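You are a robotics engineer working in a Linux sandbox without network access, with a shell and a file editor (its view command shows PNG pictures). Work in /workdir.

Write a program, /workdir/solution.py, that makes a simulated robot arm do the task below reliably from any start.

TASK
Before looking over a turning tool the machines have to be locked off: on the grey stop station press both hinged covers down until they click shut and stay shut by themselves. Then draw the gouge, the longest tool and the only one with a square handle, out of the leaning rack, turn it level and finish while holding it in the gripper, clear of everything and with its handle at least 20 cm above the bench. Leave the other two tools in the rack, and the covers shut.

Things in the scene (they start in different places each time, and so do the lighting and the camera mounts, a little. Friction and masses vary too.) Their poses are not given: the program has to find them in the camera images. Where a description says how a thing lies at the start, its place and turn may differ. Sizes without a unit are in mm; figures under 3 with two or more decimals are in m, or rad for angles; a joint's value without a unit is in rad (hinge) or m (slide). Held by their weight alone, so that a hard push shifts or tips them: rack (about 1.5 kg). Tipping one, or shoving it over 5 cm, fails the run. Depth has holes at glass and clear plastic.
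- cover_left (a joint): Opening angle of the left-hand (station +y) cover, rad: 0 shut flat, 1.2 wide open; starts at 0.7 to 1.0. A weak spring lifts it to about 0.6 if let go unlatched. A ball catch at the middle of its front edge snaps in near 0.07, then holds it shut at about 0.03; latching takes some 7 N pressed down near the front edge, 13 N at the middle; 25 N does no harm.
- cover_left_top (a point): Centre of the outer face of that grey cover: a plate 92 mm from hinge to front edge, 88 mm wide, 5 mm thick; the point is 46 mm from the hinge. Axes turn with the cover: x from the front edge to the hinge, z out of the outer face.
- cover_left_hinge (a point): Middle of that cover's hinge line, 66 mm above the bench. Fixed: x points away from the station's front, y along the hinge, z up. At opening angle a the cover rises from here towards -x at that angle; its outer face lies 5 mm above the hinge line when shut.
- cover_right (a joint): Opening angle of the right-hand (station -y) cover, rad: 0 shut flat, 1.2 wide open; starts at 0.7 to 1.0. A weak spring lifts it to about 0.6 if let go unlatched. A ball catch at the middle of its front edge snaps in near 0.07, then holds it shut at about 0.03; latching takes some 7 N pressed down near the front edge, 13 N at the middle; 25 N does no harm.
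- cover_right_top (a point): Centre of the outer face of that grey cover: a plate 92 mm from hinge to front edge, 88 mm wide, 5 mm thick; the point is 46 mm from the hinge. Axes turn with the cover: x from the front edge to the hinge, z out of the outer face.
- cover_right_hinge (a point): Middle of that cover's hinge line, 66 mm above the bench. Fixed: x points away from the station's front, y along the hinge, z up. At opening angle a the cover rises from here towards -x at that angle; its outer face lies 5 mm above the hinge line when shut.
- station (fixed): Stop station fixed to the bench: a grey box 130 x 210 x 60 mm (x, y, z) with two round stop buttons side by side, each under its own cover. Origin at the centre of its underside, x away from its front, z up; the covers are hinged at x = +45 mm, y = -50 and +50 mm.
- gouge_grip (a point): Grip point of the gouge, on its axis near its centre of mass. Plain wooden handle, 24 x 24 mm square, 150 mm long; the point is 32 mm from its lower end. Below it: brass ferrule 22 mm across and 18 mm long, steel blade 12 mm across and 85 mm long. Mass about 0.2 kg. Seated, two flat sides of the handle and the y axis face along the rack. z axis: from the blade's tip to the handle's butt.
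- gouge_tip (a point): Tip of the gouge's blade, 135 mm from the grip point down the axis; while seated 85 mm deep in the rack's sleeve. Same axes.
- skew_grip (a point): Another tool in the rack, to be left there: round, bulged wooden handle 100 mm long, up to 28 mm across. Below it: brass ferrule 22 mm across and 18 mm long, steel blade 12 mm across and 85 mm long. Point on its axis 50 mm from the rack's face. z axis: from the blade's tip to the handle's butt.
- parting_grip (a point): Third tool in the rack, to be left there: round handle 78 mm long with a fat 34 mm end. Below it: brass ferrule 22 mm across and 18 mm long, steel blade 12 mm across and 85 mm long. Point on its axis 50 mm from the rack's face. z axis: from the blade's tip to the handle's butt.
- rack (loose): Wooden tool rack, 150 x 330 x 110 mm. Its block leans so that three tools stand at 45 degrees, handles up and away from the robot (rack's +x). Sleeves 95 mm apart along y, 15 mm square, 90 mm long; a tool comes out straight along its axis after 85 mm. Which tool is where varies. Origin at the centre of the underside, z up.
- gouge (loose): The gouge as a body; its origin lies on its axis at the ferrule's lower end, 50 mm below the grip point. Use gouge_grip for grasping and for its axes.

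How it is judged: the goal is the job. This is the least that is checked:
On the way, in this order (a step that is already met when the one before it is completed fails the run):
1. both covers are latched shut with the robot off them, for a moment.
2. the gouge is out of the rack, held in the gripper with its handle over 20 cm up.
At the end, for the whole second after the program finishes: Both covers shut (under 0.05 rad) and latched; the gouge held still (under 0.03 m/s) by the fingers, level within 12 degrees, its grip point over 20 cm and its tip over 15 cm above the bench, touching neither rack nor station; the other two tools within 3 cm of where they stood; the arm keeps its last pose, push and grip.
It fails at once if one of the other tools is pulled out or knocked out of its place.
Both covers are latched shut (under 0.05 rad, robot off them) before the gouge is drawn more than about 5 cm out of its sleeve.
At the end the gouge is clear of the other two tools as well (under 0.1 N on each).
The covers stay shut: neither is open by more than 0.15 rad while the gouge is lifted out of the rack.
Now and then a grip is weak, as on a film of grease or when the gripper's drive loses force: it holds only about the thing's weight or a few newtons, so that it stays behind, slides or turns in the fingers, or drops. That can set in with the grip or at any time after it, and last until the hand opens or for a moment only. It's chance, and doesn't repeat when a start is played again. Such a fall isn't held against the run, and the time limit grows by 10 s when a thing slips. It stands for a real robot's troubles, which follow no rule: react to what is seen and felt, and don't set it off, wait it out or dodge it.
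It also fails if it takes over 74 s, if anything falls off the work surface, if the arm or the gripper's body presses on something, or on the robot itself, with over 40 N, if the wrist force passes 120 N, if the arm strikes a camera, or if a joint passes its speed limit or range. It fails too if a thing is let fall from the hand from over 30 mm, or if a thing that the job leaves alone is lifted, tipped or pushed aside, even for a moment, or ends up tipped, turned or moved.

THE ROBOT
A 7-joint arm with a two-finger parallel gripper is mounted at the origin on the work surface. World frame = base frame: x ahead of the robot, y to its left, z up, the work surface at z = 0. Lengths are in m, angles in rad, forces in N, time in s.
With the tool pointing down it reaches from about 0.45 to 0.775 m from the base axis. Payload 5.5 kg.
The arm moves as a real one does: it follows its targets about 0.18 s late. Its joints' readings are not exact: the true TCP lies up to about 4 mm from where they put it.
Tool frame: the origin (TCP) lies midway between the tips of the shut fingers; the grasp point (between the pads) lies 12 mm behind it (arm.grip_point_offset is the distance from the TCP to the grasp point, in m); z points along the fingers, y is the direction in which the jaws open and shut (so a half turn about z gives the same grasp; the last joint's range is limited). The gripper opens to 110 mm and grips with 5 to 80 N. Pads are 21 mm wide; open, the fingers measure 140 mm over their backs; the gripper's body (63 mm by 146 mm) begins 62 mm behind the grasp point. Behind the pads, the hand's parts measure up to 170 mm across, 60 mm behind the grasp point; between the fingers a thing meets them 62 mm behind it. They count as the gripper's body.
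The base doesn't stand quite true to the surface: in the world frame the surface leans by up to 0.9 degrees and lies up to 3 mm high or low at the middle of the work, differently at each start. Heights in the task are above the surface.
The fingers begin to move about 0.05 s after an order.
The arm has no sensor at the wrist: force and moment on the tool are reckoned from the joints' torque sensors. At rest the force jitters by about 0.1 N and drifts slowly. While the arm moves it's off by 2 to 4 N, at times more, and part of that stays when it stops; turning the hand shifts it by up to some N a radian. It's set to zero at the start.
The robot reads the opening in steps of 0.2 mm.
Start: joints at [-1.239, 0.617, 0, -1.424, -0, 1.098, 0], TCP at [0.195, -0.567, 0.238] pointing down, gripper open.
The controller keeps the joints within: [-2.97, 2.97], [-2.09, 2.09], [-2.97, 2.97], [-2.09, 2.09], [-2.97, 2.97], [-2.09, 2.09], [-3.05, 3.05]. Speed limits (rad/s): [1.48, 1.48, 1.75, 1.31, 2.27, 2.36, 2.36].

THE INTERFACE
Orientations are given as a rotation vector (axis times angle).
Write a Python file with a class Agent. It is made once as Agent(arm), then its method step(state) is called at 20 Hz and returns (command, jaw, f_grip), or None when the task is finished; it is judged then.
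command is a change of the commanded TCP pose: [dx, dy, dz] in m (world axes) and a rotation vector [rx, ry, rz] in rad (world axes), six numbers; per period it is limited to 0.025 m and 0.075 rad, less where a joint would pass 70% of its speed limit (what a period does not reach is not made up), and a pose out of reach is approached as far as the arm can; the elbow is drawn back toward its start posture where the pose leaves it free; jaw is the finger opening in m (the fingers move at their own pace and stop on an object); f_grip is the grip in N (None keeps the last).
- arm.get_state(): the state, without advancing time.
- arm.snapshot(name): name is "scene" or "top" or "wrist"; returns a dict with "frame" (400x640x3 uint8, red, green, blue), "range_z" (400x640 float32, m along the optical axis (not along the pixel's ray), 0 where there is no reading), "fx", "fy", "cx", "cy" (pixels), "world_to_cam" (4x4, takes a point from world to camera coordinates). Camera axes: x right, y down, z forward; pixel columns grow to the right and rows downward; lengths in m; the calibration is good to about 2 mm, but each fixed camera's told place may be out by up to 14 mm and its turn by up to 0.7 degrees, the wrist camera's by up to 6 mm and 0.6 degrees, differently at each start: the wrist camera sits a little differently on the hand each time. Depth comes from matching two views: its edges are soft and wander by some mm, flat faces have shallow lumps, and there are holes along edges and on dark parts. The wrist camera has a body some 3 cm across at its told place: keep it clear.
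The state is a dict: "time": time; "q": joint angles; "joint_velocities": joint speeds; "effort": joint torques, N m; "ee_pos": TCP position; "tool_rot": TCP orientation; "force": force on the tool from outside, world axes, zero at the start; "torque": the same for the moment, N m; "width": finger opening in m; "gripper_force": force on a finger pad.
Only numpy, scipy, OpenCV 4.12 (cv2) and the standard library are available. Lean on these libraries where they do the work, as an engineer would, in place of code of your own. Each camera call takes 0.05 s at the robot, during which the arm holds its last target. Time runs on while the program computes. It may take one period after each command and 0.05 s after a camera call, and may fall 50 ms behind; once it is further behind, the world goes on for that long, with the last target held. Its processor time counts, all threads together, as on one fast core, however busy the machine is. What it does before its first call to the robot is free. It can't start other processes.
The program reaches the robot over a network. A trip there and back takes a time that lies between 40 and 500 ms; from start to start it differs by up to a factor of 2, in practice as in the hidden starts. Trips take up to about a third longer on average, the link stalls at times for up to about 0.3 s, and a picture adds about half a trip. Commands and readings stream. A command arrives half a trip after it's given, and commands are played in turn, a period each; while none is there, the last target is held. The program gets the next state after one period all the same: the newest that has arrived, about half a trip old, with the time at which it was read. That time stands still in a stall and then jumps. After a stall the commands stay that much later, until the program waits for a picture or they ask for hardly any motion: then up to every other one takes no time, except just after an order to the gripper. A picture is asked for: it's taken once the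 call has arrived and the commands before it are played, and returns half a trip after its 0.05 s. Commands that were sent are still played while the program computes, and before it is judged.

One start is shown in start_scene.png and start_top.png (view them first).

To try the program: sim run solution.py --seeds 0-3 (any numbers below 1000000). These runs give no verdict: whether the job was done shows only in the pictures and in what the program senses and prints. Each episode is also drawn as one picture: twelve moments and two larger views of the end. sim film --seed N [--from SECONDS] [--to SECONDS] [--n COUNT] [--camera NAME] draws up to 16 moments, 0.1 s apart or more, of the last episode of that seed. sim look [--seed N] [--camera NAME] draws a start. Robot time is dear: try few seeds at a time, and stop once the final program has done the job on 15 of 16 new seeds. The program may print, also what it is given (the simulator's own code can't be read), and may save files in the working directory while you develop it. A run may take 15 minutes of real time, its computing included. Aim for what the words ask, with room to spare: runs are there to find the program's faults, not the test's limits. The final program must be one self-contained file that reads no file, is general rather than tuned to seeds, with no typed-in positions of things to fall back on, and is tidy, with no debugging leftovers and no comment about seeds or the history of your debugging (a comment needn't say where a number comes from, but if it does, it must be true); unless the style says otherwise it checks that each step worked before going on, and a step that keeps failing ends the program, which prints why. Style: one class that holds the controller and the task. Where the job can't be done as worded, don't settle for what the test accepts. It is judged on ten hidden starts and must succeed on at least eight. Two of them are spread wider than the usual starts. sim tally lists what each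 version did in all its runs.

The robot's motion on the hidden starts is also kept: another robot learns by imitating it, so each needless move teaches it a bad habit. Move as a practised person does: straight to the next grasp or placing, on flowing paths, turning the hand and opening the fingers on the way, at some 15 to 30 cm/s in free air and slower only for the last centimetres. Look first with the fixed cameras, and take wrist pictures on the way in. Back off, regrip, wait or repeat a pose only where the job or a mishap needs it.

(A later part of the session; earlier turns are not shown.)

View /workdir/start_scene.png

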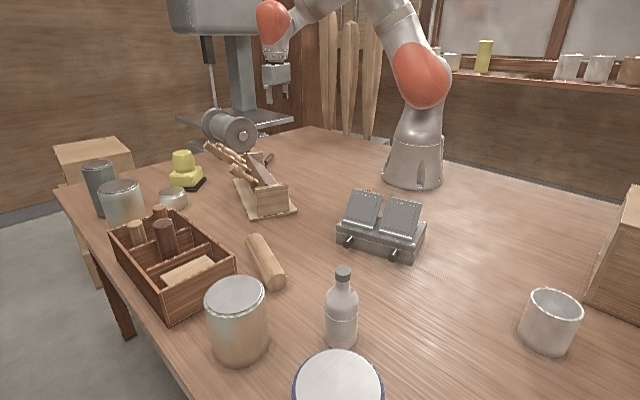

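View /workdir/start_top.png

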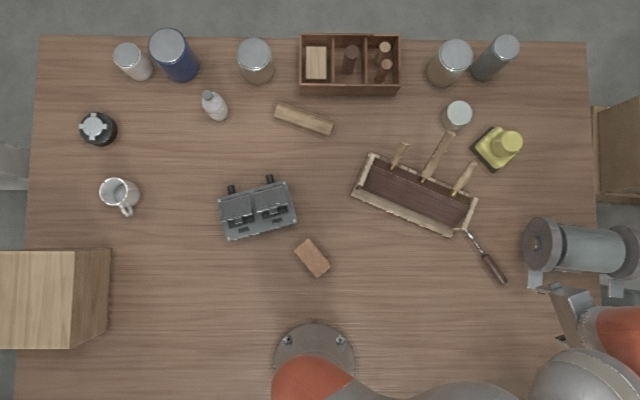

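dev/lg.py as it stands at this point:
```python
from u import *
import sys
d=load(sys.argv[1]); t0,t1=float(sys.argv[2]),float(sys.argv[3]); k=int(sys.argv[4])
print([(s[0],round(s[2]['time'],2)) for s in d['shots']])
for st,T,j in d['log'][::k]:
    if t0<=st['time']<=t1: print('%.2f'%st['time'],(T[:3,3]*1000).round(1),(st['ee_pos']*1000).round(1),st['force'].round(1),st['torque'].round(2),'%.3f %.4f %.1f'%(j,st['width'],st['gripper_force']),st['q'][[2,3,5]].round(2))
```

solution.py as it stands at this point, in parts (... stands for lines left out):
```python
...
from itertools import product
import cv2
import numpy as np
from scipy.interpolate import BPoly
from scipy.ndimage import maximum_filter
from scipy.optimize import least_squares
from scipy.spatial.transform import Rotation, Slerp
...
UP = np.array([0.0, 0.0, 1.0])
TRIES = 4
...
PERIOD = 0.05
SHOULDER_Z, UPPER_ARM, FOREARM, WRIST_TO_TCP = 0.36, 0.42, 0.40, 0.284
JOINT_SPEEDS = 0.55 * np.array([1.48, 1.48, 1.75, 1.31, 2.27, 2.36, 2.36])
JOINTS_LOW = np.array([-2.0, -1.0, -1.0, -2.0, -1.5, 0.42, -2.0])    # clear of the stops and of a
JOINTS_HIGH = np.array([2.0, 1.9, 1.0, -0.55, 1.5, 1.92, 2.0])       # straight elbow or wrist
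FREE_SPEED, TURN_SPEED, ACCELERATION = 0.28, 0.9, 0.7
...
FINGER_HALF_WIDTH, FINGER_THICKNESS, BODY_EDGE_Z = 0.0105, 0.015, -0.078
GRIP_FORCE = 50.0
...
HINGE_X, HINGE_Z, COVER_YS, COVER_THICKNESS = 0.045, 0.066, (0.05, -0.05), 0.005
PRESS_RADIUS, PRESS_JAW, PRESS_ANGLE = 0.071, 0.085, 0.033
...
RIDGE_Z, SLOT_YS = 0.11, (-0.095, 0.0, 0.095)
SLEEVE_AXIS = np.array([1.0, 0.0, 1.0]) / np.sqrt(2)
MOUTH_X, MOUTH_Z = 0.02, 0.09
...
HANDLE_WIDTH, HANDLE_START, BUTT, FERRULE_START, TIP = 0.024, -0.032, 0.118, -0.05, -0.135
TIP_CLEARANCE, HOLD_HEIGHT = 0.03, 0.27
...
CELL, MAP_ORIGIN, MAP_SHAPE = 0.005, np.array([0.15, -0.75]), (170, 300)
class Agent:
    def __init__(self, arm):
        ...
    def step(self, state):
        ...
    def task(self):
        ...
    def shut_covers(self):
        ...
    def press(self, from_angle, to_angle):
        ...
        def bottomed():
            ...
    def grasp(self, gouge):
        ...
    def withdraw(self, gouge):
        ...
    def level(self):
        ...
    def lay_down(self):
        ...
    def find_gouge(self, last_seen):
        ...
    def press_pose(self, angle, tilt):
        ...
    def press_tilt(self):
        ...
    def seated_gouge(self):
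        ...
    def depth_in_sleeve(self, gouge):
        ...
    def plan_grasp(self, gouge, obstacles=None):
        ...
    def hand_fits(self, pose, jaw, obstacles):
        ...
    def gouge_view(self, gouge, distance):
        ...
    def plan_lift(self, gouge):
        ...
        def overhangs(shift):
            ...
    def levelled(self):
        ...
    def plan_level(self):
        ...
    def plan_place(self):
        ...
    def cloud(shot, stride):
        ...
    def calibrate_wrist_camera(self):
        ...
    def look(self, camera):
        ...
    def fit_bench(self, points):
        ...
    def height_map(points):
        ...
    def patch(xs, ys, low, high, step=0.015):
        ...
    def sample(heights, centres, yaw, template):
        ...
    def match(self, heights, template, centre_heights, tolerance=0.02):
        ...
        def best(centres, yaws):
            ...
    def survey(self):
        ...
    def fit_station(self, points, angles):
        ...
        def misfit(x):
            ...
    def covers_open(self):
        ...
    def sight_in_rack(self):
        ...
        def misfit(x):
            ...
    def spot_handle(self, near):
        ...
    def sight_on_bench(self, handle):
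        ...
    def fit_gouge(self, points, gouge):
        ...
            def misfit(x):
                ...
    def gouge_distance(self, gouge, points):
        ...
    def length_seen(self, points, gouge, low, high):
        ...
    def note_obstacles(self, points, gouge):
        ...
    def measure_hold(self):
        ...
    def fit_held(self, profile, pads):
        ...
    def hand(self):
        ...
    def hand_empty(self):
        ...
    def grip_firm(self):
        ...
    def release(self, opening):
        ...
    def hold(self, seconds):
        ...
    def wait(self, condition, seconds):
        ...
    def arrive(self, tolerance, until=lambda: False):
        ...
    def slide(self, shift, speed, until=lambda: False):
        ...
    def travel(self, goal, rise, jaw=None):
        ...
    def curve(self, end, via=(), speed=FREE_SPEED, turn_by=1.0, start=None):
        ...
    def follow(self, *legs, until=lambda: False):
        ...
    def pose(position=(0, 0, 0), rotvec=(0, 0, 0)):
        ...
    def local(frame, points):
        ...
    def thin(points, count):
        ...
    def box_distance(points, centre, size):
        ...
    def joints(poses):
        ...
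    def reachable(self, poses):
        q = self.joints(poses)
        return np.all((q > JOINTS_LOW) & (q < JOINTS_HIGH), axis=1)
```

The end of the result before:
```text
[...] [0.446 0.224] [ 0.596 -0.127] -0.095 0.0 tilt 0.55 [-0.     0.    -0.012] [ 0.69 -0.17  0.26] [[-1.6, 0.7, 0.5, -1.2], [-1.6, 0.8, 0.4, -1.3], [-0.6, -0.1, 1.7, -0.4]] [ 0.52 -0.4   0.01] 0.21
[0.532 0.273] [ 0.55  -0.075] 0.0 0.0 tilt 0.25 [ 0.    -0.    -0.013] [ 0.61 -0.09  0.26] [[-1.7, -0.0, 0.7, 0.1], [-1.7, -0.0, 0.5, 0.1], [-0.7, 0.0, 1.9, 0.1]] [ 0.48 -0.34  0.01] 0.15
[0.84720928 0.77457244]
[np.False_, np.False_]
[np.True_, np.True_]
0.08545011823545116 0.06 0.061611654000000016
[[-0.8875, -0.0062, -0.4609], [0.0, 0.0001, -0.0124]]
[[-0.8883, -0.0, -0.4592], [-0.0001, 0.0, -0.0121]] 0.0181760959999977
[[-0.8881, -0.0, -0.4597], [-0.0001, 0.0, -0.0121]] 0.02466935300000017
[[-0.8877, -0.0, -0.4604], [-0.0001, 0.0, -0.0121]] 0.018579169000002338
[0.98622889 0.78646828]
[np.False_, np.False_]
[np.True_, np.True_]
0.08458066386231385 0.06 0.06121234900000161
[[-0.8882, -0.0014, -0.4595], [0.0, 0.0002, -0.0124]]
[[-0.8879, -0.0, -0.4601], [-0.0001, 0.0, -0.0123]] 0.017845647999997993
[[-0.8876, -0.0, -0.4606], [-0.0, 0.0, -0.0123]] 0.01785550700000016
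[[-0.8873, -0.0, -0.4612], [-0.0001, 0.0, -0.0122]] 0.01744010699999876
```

```bash
cd /workdir; python3 - <<'E'
s=open('solution.py').read()
s=s.replace('''        q = self.joints(poses)
        return''','''        q = self.joints(poses)
        wrist_bent = q[:, 5] * np.cos(q[:, 4]) > JOINTS_LOW[5]
        return wrist_bent &''')
open('solution.py','w').write(s)
E
cat > go.sh <<'E'
#!/bin/bash
# usage: go.sh seeds [extra file]
cd /workdir; cat solution.py dev/hook.py $2 > dev/try.py; sim run dev/try.py --seeds $1 | tee dev/out.txt
E
mv go.sh dev/; chmod +x dev/go.sh; dev/go.sh 10-13
```

```text
seed 10: ran (15.3 s, 0.67 s of it while the program computed)
  peaks (forces smoothed over 0.04 s; joint_speed as a share of its limit): {'wrist_N': 24.24, 'joint_speed': 0.54}
  printed:
    6.71 press [0.579 0.194] tilt 0.00 [(10.4, 4), (9.1, 29), (7.5, 20), (6.1, 9), (4.9, 5), (4.0, 3), (3.5, 2)] last 3.1 2.0
    8.80 gouge [ 0.538 -0.154  0.125] [ 0.71 -0.24  0.66] depth 0.08450574838199915
    10.84 grasped [ 0.      0.     -0.0125] ang -118.6 w 0.0237 f 50 [-0.5 -2.3  0.4] [-0.26  0.63 -0.02 -1.83  0.02  0.46  0.02]
    11.83 hold True [-0.0003  0.     -0.0119] ang -118.8 world [ 0.619 -0.18   0.202] pitch 41.4 w 0.0237 f 50
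    13.80 hold True [-0.0003  0.     -0.0119] ang -118.7 world [ 0.598 -0.175  0.27 ] pitch -0.0 w 0.0237 f 50
    Done: the covers are latched and the gouge is held level.
    log r759458
seed 11: ran (14.4 s, 0.42 s of it while the program computed)
  peaks (forces smoothed over 0.04 s; joint_speed as a share of its limit): {'wrist_N': 28.12, 'joint_speed': 0.53}
  printed:
    6.24 press [0.419 0.177] tilt 0.05 [(9.8, 36), (8.1, 25), (6.2, 5), (4.7, 6), (3.8, 5), (3.0, 4)] last 2.6 4.5
    8.29 gouge [ 0.652 -0.058  0.122] [ 0.72 -0.15  0.67] depth 0.08346294086877772
    9.91 grasped [ 0.     -0.     -0.0125] ang -112.9 w 0.0237 f 50 [-0.3  1.3  3.4] [-0.02  0.76 -0.05 -1.62 -0.08  0.44  0.23]
    10.91 hold True [ 0.      0.     -0.0125] ang -113.2 world [ 0.732 -0.074  0.2  ] pitch 42.5 w 0.0237 f 50
    12.94 hold True [ 0.0001  0.     -0.0126] ang -113.1 world [ 0.662 -0.068  0.27 ] pitch -0.1 w 0.0237 f 50
    Done: the covers are latched and the gouge is held level.
    log r759790
seed 12: ran (14.86 s, 0.28 s of it while the program computed)
  peaks (forces smoothed over 0.04 s; joint_speed as a share of its limit): {'wrist_N': 21.86, 'joint_speed': 0.53}
  printed:
    6.64 press [0.534 0.306] tilt 0.00 [(10.8, 25), (9.3, 22), (7.5, 11), (5.8, 4), (4.6, 1), (3.8, 0)] last 3.3 1.7
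    8.69 gouge [ 0.613 -0.028  0.126] [0.74 0.04 0.67] depth 0.08392339617020188
    10.43 grasped [-0.      0.     -0.0125] ang -118.6 w 0.0237 f 50 [-0.9 -1.3  2.1] [-0.06  0.71  0.01 -1.67  0.04  0.52 -0.15]
    11.43 hold True [-0.      0.     -0.0124] ang -118.7 world [ 0.695 -0.023  0.205] pitch 42.4 w 0.0237 f 50
    13.39 hold True [-0.0001  0.     -0.0123] ang -118.7 world [ 0.624 -0.02   0.27 ] pitch 0.1 w 0.0237 f 50
    Done: the covers are latched and the gouge is held level.
    log r755895
seed 13: ran (15.68 s, 0.6 s of it while the program computed)
  peaks (forces smoothed over 0.04 s; joint_speed as a share of its limit): {'wrist_N': 24.84, 'joint_speed': 0.54}
  printed:
    6.75 press [0.455 0.268] tilt 0.00 [(10.7, 4), (8.9, 29), (7.5, 27), (6.0, 11), (4.7, 4), (3.9, 4), (3.5, 4)] last 3.2 4.0
    9.10 gouge [ 0.649 -0.13   0.123] [ 0.74 -0.01  0.67] depth 0.0855891384965105
    10.88 grasped [ 0.      0.     -0.0125] ang -112.9 w 0.0237 f 50 [1.6 0.  1.5] [-0.26  0.77  0.04 -1.58  0.1   0.47 -0.3 ]
    11.92 hold True [-0.0002  0.     -0.012 ] ang -112.9 world [ 0.734 -0.131  0.201] pitch 41.8 w 0.0237 f 50
    14.19 hold True [-0.0002  0.     -0.0119] ang -112.9 world [ 0.654 -0.115  0.27 ] pitch 0.0 w 0.0237 f 50
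    Done: the covers are latched and the gouge is held level.
    log r752454
seed 10 drawn, picture: /workdir/pics/film_17_10.png
seed 11 drawn, picture: /workdir/pics/film_17_11.png
seed 12 drawn, picture: /workdir/pics/film_17_12.png
seed 13 drawn, picture: /workdir/pics/film_17_13.png
4 run
```

View /workdir/pics/film_17_11.png

```bash
cd /workdir/dev; python3 lg.py r759790 4 20 2
```

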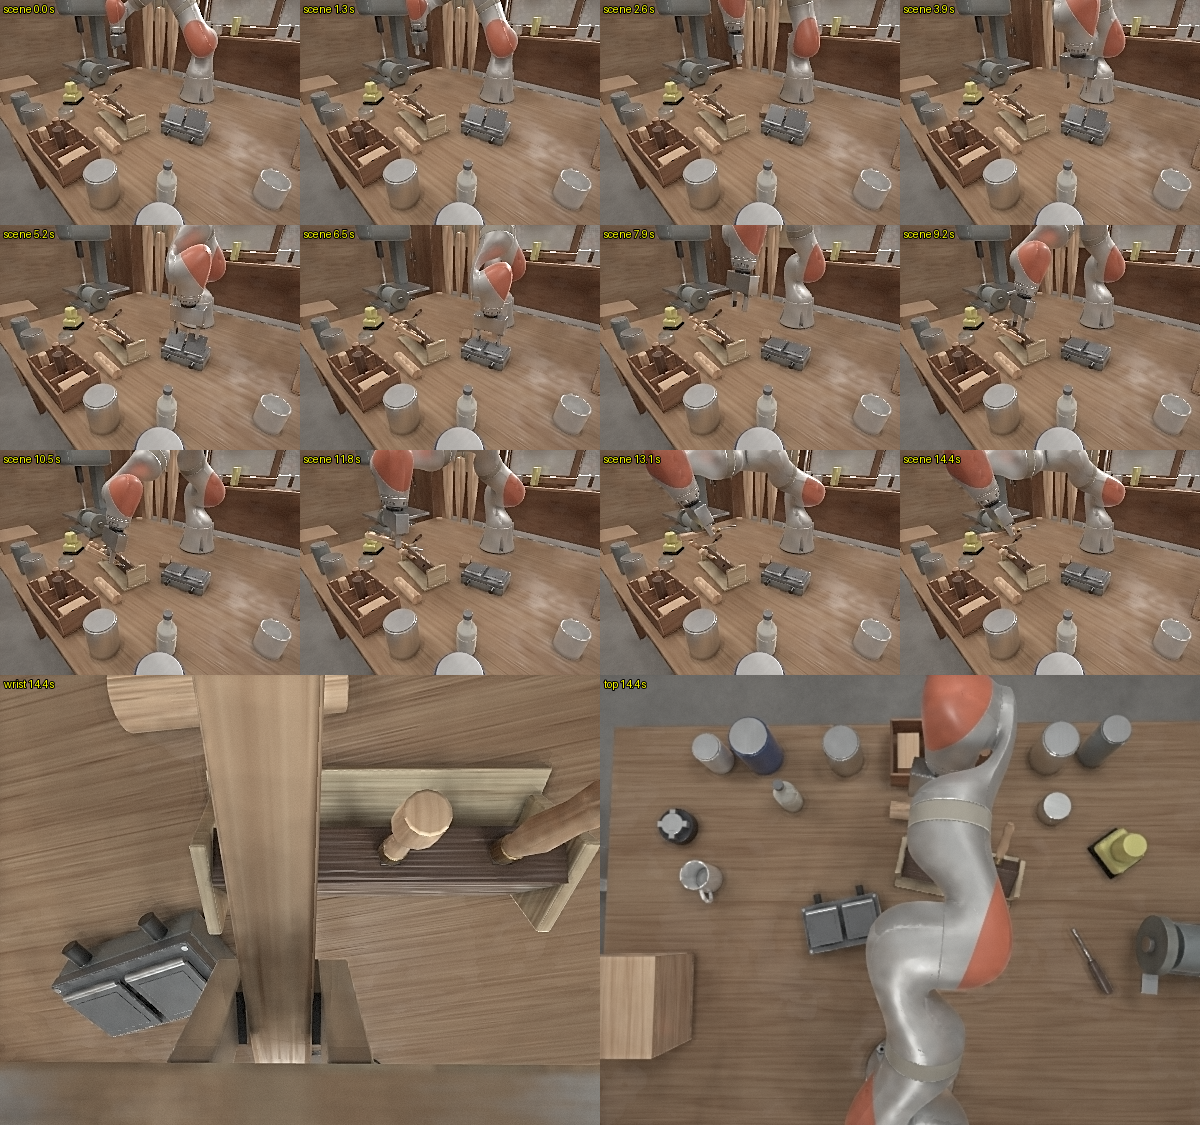

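```text
[('wrist', 0.0), ('top', 0.0), ('wrist', 4.06), ('scene', 8.29), ('wrist', 8.29), ('wrist', 10.91), ('wrist', 12.94)]
4.06 [449.5 196.  208.5] [459.5 156.3 226.1] [ 2.5 -1.5  2. ] [-0.15 -0.05  0.04] 0.085 0.0851 0.0 [ 0.41 -1.72  1.07]
4.49 [450.  195.3 202.4] [450.2 194.  211. ] [2.9 0.7 0.7] [ 0.03 -0.01  0.07] 0.085 0.0851 0.0 [ 0.38 -1.72  1.04]
4.58 [450.7 193.5 188.8] [449.8 195.3 209.7] [3.2 0.4 1.3] [-0.    0.    0.09] 0.085 0.0851 0.0 [ 0.37 -1.72  1.04]
4.69 [451.2 190.9 169.7] [450.  195.4 205.4] [3.4 0.4 2.3] [-0.01  0.02  0.08] 0.085 0.0851 0.0 [ 0.36 -1.72  1.03]
4.79 [450.4 188.  150.1] [450.5 194.4 196.1] [3.7 1.7 2.5] [-0.02 -0.    0.03] 0.085 0.0851 0.0 [ 0.35 -1.73  1.01]
4.89 [446.4 184.8 132.2] [451.1 192.5 181.2] [4.1 1.6 1.9] [-0.05  0.    0.03] 0.085 0.0851 0.0 [ 0.33 -1.75  0.97]
4.99 [435.7 182.1 125. ] [450.9 190.1 163.7] [3.6 0.9 0.9] [-0.02 -0.04  0.03] 0.085 0.0851 0.0 [ 0.31 -1.77  0.92]
5.08 [424.7 179.8 118.8] [449.1 187.5 147.7] [2.7 0.5 0. ] [-0.03 -0.07  0.02] 0.085 0.0851 0.0 [ 0.29 -1.79  0.86]
5.19 [414.9 177.6 110.7] [442.2 184.5 133.5] [ 2.9  0.5 -0.1] [-0.01 -0.02  0.04] 0.085 0.0851 0.0 [ 0.27 -1.83  0.81]
5.28 [406.7 175.8 101. ] [433.7 182.2 125.6] [2.8 0.6 0.9] [0.03 0.04 0.03] 0.085 0.0851 0.3 [ 0.25 -1.87  0.77]
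5.38 [400.3 174.3  89.9] [423.9 179.8 117.7] [2.2 1.5 1.7] [ 0.16 -0.04 -0.02] 0.085 0.0851 0.4 [ 0.24 -1.9   0.74]
5.49 [396.6 173.4  79.9] [414.2 177.6 108.2] [3.8 0.7 1.6] [ 0.13 -0.34  0.05] 0.085 0.0851 0.9 [ 0.23 -1.93  0.7 ]
5.59 [395.3 173.1  75.3] [406.7 175.9  98.3] [3.7 0.6 2.1] [ 0.14 -0.36  0.04] 0.085 0.0851 1.0 [ 0.22 -1.96  0.67]
5.69 [394.7 172.9  71.9] [401.  174.5  88.2] [4.4 0.6 1.5] [ 0.11 -0.3   0.06] 0.085 0.0851 1.0 [ 0.22 -1.97  0.64]
5.79 [394.1 172.7  68.5] [397.7 173.7  80.7] [4.7 0.4 2.5] [ 0.08 -0.26  0.06] 0.085 0.0851 1.0 [ 0.21 -1.98  0.61]
5.89 [393.8 172.6  65.9] [396.  173.3  75.6] [ 5.1 -0.5  3.3] [ 0.13 -0.28  0.12] 0.085 0.0851 1.2 [ 0.2  -1.99  0.6 ]
5.99 [393.8 172.6  65.9] [395.4 173.2  72. ] [ 5.5 -0.  25.3] [-0.24  0.05  0.02] 0.085 0.0851 11.7 [ 0.2  -1.99  0.59]
6.09 [393.8 172.6  65.9] [394.7 172.9  68.6] [7.3 1.3 6.3] [ 0.2  -0.69  0.09] 0.085 0.0851 2.4 [ 0.19 -1.99  0.58]
6.19 [393.8 172.6  65.9] [394.3 172.8  66.9] [4.8 1.2 4.2] [ 0.18 -0.35  0.05] 0.085 0.0851 1.4 [ 0.19 -1.99  0.58]
6.29 [393.9 172.5  72. ] [394.2 172.8  66.3] [4.8 1.2 4.8] [ 0.17 -0.39  0.05] 0.085 0.0851 1.6 [ 0.19 -1.99  0.58]
6.39 [394.2 172.3  79.7] [394.  172.7  66.4] [3.1 0.4 1.8] [ 0.06 -0.05  0.07] 0.085 0.0851 0.5 [ 0.19 -1.99  0.58]
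6.48 [395.5 171.1  96.2] [393.9 172.5  68.7] [2.5 0.4 0.5] [-0.01  0.05  0.05] 0.085 0.0851 0.0 [ 0.19 -1.99  0.58]
6.59 [399.1 167.7 119. ] [394.  172.4  74.7] [ 2.3  1.1 -0.2] [-0.02  0.04  0.02] 0.085 0.0851 0.0 [ 0.19 -1.99  0.59]
6.69 [406.2 161.1 144.5] [394.8 171.7  85.8] [ 1.4  1.2 -1.7] [ 0.03 -0.02  0.  ] 0.085 0.0851 0.0 [ 0.19 -1.99  0.62]
6.79 [416.4 151.7 168.1] [397.3 169.6 103.3] [ 1.3  1.3 -2.1] [ 0.07 -0.02  0.01] 0.085 0.0851 0.0 [ 0.19 -1.99  0.66]
6.89 [429.4 139.8 189. ] [402.4 165.3 125.4] [ 2.4  2.2 -1. ] [ 0.06 -0.   -0.01] 0.085 0.0851 0.0 [ 0.2  -1.98  0.7 ]
6.99 [444.5 125.8 207. ] [410.3 158.2 148.7] [1.8 2.2 0.1] [ 0.05  0.04 -0.04] 0.060 0.0851 0.0 [ 0.19 -1.96  0.75]
7.09 [461.4 110.2 222. ] [421.  148.5 170.9] [1.4 2.1 1.3] [ 0.01  0.09 -0.03] 0.060 0.0851 0.0 [ 0.18 -1.94  0.8 ]
7.19 [479.4  93.5 234.1] [434.2 136.5 190.9] [-0.5  1.5  1.5] [ 0.01  0.09 -0.06] 0.060 0.0667 0.0 [ 0.17 -1.92  0.84]
7.29 [498.4  76.1 243.5] [449.4 122.5 208.2] [1.6 1.1 1.7] [0.01 0.15 0.  ] 0.060 0.0609 0.0 [ 0.16 -1.89  0.87]
7.39 [517.9  58.1 250.3] [466.1 107.1 222.7] [1.6 1.5 1.6] [ 0.01  0.19 -0.02] 0.060 0.0602 0.0 [ 0.14 -1.86  0.89]
7.49 [537.8  39.7 254.7] [484.1  90.5 234.3] [1.4 0.3 1.9] [0.02 0.19 0.04] 0.060 0.0599 0.0 [ 0.12 -1.82  0.9 ]
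7.59 [557.9  21.1 256.6] [502.9  73.1 243.4] [ 1.5 -0.2  0.8] [0.05 0.17 0.05] 0.060 0.0599 0.0 [ 0.1  -1.79  0.9 ]
7.69 [578.    2.5 255.9] [522.4  55.2 249.8] [1.3 1.1 1.2] [ 0.04  0.2  -0.03] 0.060 0.0599 0.0 [ 0.08 -1.75  0.9 ]
7.79 [597.9 -15.9 252. ] [542.2  36.9 253.8] [ 2.  -0.8  0.6] [0.06 0.2  0.08] 0.060 0.0599 0.0 [ 0.06 -1.71  0.9 ]
7.89 [616.  -32.5 244.1] [562.2  18.4 255.3] [0.5 1.3 0.9] [ 0.02  0.25 -0.08] 0.060 0.0599 0.0 [ 0.04 -1.68  0.88]
7.98 [628.2 -43.8 233.4] [580.5   1.5 254.1] [ 0.6 -0.1  2. ] [0.04 0.31 0.02] 0.060 0.0599 0.0 [ 0.03 -1.64  0.87]
8.09 [633.6 -48.8 222.5] [601.1 -17.7 249. ] [2.4 0.3 2.1] [-0.    0.33 -0.06] 0.060 0.0599 0.0 [ 0.02 -1.61  0.84]
8.19 [634.5 -49.6 216.8] [616.6 -32.3 240.9] [ 3.1 -1.   1.6] [-0.03  0.34 -0.02] 0.060 0.0599 0.0 [ 0.01 -1.58  0.81]
8.29 [634.6 -49.8 214. ] [626.6 -42.  231. ] [ 3.  -2.7  1.4] [-0.    0.39  0.08] 0.060 0.0599 0.0 [ 0.   -1.57  0.79]
8.66 [634.8 -50.3 207.3] [634.4 -49.5 215.6] [ 0.1 -0.1  0.4] [0.06 0.39 0.  ] 0.060 0.0599 0.0 [-0.   -1.56  0.75]
8.76 [635.8 -51.4 194.1] [634.6 -49.7 214.7] [-0.2 -0.2  0.9] [0.07 0.37 0.02] 0.060 0.0599 0.0 [-0.   -1.56  0.75]
8.86 [638.1 -53.  175.4] [634.8 -50.  211. ] [ 0.2 -0.3  2.3] [0.06 0.4  0.01] 0.060 0.0599 0.0 [-0.   -1.57  0.74]
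8.96 [641.9 -54.7 155.9] [635.6 -50.9 202.3] [-0.3 -0.8  2.6] [0.06 0.41 0.02] 0.060 0.0599 0.0 [-0.01 -1.58  0.7 ]
9.06 [646.4 -56.3 138.8] [637.2 -52.2 187.9] [-0.1 -0.9  2.4] [0.1  0.52 0.05] 0.060 0.0599 0.0 [-0.03 -1.61  0.63]
9.16 [649.8 -57.3 128.3] [639.8 -53.6 170.4] [-0.4 -0.5  1.9] [0.11 0.6  0.04] 0.060 0.0599 0.0 [-0.04 -1.64  0.56]
9.26 [652.3 -58.  120.8] [643.4 -55.  153. ] [0.3 0.4 0.7] [ 0.12  0.59 -0.03] 0.060 0.0599 0.0 [-0.05 -1.64  0.51]
9.36 [654.9 -58.7 113.3] [646.9 -56.3 138.8] [0.6 0.7 1. ] [ 0.12  0.62 -0.04] 0.060 0.0599 0.0 [-0.05 -1.64  0.48]
9.46 [656. -59. 110.] [650.  -57.3 128.5] [-0.4  1.3  1.7] [ 0.12  0.61 -0.08] 0.060 0.0599 0.0 [-0.05 -1.63  0.46]
9.56 [656. -59. 110.] [652.7 -58.  120.1] [-0.2  0.7  0.8] [ 0.11  0.54 -0.05] 0.060 0.0599 0.0 [-0.05 -1.63  0.45]
9.66 [656. -59. 110.] [654.5 -58.6 114.1] [0.3 0.8 1.3] [ 0.11  0.61 -0.06] 0.000 0.0599 0.0 [-0.05 -1.62  0.44]
9.76 [656. -59. 110.] [655.4 -58.8 111.5] [-0.   1.7  2.1] [ 0.12  0.63 -0.1 ] 0.000 0.0599 0.0 [-0.05 -1.62  0.44]
9.86 [656. -59. 110.] [655.8 -58.9 110.5] [-0.3  1.7  2.4] [ 0.11  0.64 -0.1 ] 0.000 0.0371 0.0 [-0.05 -1.62  0.44]
9.96 [658.3 -59.5 112.4] [655.9 -58.9 110.2] [-1.4  2.2  5.4] [ 0.21  0.75 -0.09] 0.000 0.0237 50.0 [-0.05 -1.62  0.44]
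10.06 [665.3 -60.9 119.2] [656.  -59.  110.2] [-3.   2.6  4.5] [ 0.28  1.09 -0.11] 0.000 0.0237 50.0 [-0.05 -1.62  0.44]
10.16 [675.5 -63.  129.1] [656.8 -59.2 111. ] [-4.3  2.3  0.7] [ 0.3   1.45 -0.09] 0.000 0.0237 50.0 [-0.05 -1.61  0.44]
10.26 [685.8 -65.1 139.2] [660.9 -60.  114.9] [-2.9  2.1  0.6] [ 0.28  1.27 -0.09] 0.000 0.0237 50.0 [-0.05 -1.6   0.46]
10.36 [696.1 -67.2 149.3] [668.5 -61.5 122.2] [-0.7  2.1 -0.2] [ 0.2   0.97 -0.11] 0.000 0.0237 50.0 [-0.05 -1.57  0.48]
10.46 [706.4 -69.3 159.3] [678.  -63.5 131.3] [-0.2  1.7 -1.1] [ 0.17  0.71 -0.09] 0.000 0.0237 50.0 [-0.05 -1.54  0.52]
10.56 [716.7 -71.4 169.4] [688.  -65.5 141. ] [ 0.5  0.8 -1.6] [ 0.16  0.63 -0.05] 0.000 0.0237 50.0 [-0.04 -1.5   0.55]
10.65 [726.9 -73.5 179.4] [697.4 -67.4 150.1] [-0.2  0.5 -1.4] [ 0.16  0.63 -0.02] 0.000 0.0237 50.0 [-0.04 -1.46  0.58]
10.76 [733.9 -74.9 186.2] [708.5 -69.7 161. ] [ 1.  -0.4 -1.2] [0.15 0.63 0.02] 0.000 0.0237 50.0 [-0.04 -1.42  0.62]
10.86 [736.2 -75.4 188.5] [718.7 -71.8 170.9] [ 1.1 -0.6 -1.2] [0.15 0.6  0.03] 0.000 0.0237 50.0 [-0.04 -1.37  0.66]
11.09 [736.2 -75.4 191.9] [733.7 -74.9 185.8] [ 1.  -1.4 -0.1] [0.13 0.6  0.07] 0.000 0.0237 50.0 [-0.03 -1.31  0.71]
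11.19 [735.3 -75.3 201.1] [735.3 -75.3 187.6] [ 0.5 -0.8 -1.4] [0.15 0.63 0.06] 0.000 0.0237 50.0 [-0.03 -1.3   0.72]
11.29 [732.8 -75.  211.3] [735.7 -75.3 190. ] [ 0.9 -1.  -2.3] [0.16 0.65 0.06] 0.000 0.0237 50.0 [-0.03 -1.29  0.73]
11.39 [729.9 -74.7 218.3] [735.3 -75.3 195.8] [ 0.9 -0.7 -2.5] [0.16 0.61 0.05] 0.000 0.0237 50.0 [-0.03 -1.27  0.76]
11.49 [726.8 -74.4 223.8] [734.2 -75.2 203.9] [ 1.3 -1.2 -1.9] [0.15 0.52 0.08] 0.000 0.0237 50.0 [-0.03 -1.23  0.83]
11.59 [723.5 -74.1 228.5] [732.2 -75.1 211.6] [ 1.  -0.5 -2. ] [0.12 0.41 0.04] 0.000 0.0237 50.0 [-0.02 -1.18  0.92]
11.69 [720.  -73.7 232.5] [729.6 -74.8 218.1] [ 2.  -0.  -1.3] [0.1  0.37 0.01] 0.000 0.0237 50.0 [-0.01 -1.11  1.02]
11.78 [716.2 -73.3 236.1] [726.9 -74.5 223.2] [ 1.9  0.2 -0.4] [ 0.07  0.3  -0.01] 0.000 0.0237 50.0 [-0.01 -1.05  1.11]
11.89 [712.2 -72.9 239.3] [723.3 -74.1 228.3] [ 2.5 -0.3 -1. ] [0.05 0.19 0.02] 0.000 0.0237 50.0 [-0.01 -0.97  1.22]
11.99 [707.7 -72.5 242.4] [719.7 -73.7 232.4] [ 3.2  0.3 -0.3] [0.03 0.16 0.01] 0.000 0.0237 50.0 [-0.   -0.9   1.31]
12.09 [702.8 -72.  245.3] [715.8 -73.3 236. ] [ 3.   0.3 -0.6] [0.   0.04 0.  ] 0.000 0.0237 50.0 [ 0.   -0.83  1.4 ]
12.19 [696.9 -71.4 248.1] [711.6 -72.9 239.3] [ 3.2 -0.6 -0.8] [ 0.   -0.05  0.04] 0.000 0.0237 50.0 [ 0.   -0.76  1.49]
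12.29 [689.1 -70.6 251.2] [707.  -72.4 242.4] [ 3.3 -0.5 -1.2] [-0.02 -0.17  0.03] 0.000 0.0237 50.0 [ 0.   -0.69  1.58]
12.39 [676.1 -69.2 255. ] [701.7 -71.8 245.4] [ 4.2 -1.  -1.2] [-0.02 -0.21  0.06] 0.000 0.0237 50.0 [ 0.01 -0.62  1.67]
12.49 [664.  -68.  257.4] [695.  -71.1 248.4] [ 3.7 -0.1 -1.4] [-0.07 -0.38  0.01] 0.000 0.0237 50.0 [ 0.01 -0.56  1.75]
12.59 [658.1 -67.4 258.3] [685.2 -70.1 251.5] [ 5.3 -0.4 -2.2] [-0.08 -0.47  0.04] 0.000 0.0237 50.0 [ 0.01 -0.5   1.83]
12.69 [656.7 -67.2 258.5] [673.7 -69.  254.3] [ 3.7 -1.1 -4.3] [-0.06 -0.57  0.07] 0.000 0.0237 50.0 [ 0.01 -0.5   1.88]
12.79 [656.7 -67.2 258.5] [664.8 -68.1 256.6] [ 3.7 -0.6 -3. ] [-0.07 -0.5   0.06] 0.000 0.0237 50.0 [ 0.01 -0.52  1.89]
12.89 [656.7 -67.2 258.5] [659.8 -67.6 257.8] [ 3.2  0.1 -2.7] [-0.11 -0.54  0.01] 0.000 0.0237 50.0 [ 0.01 -0.55  1.89]
```

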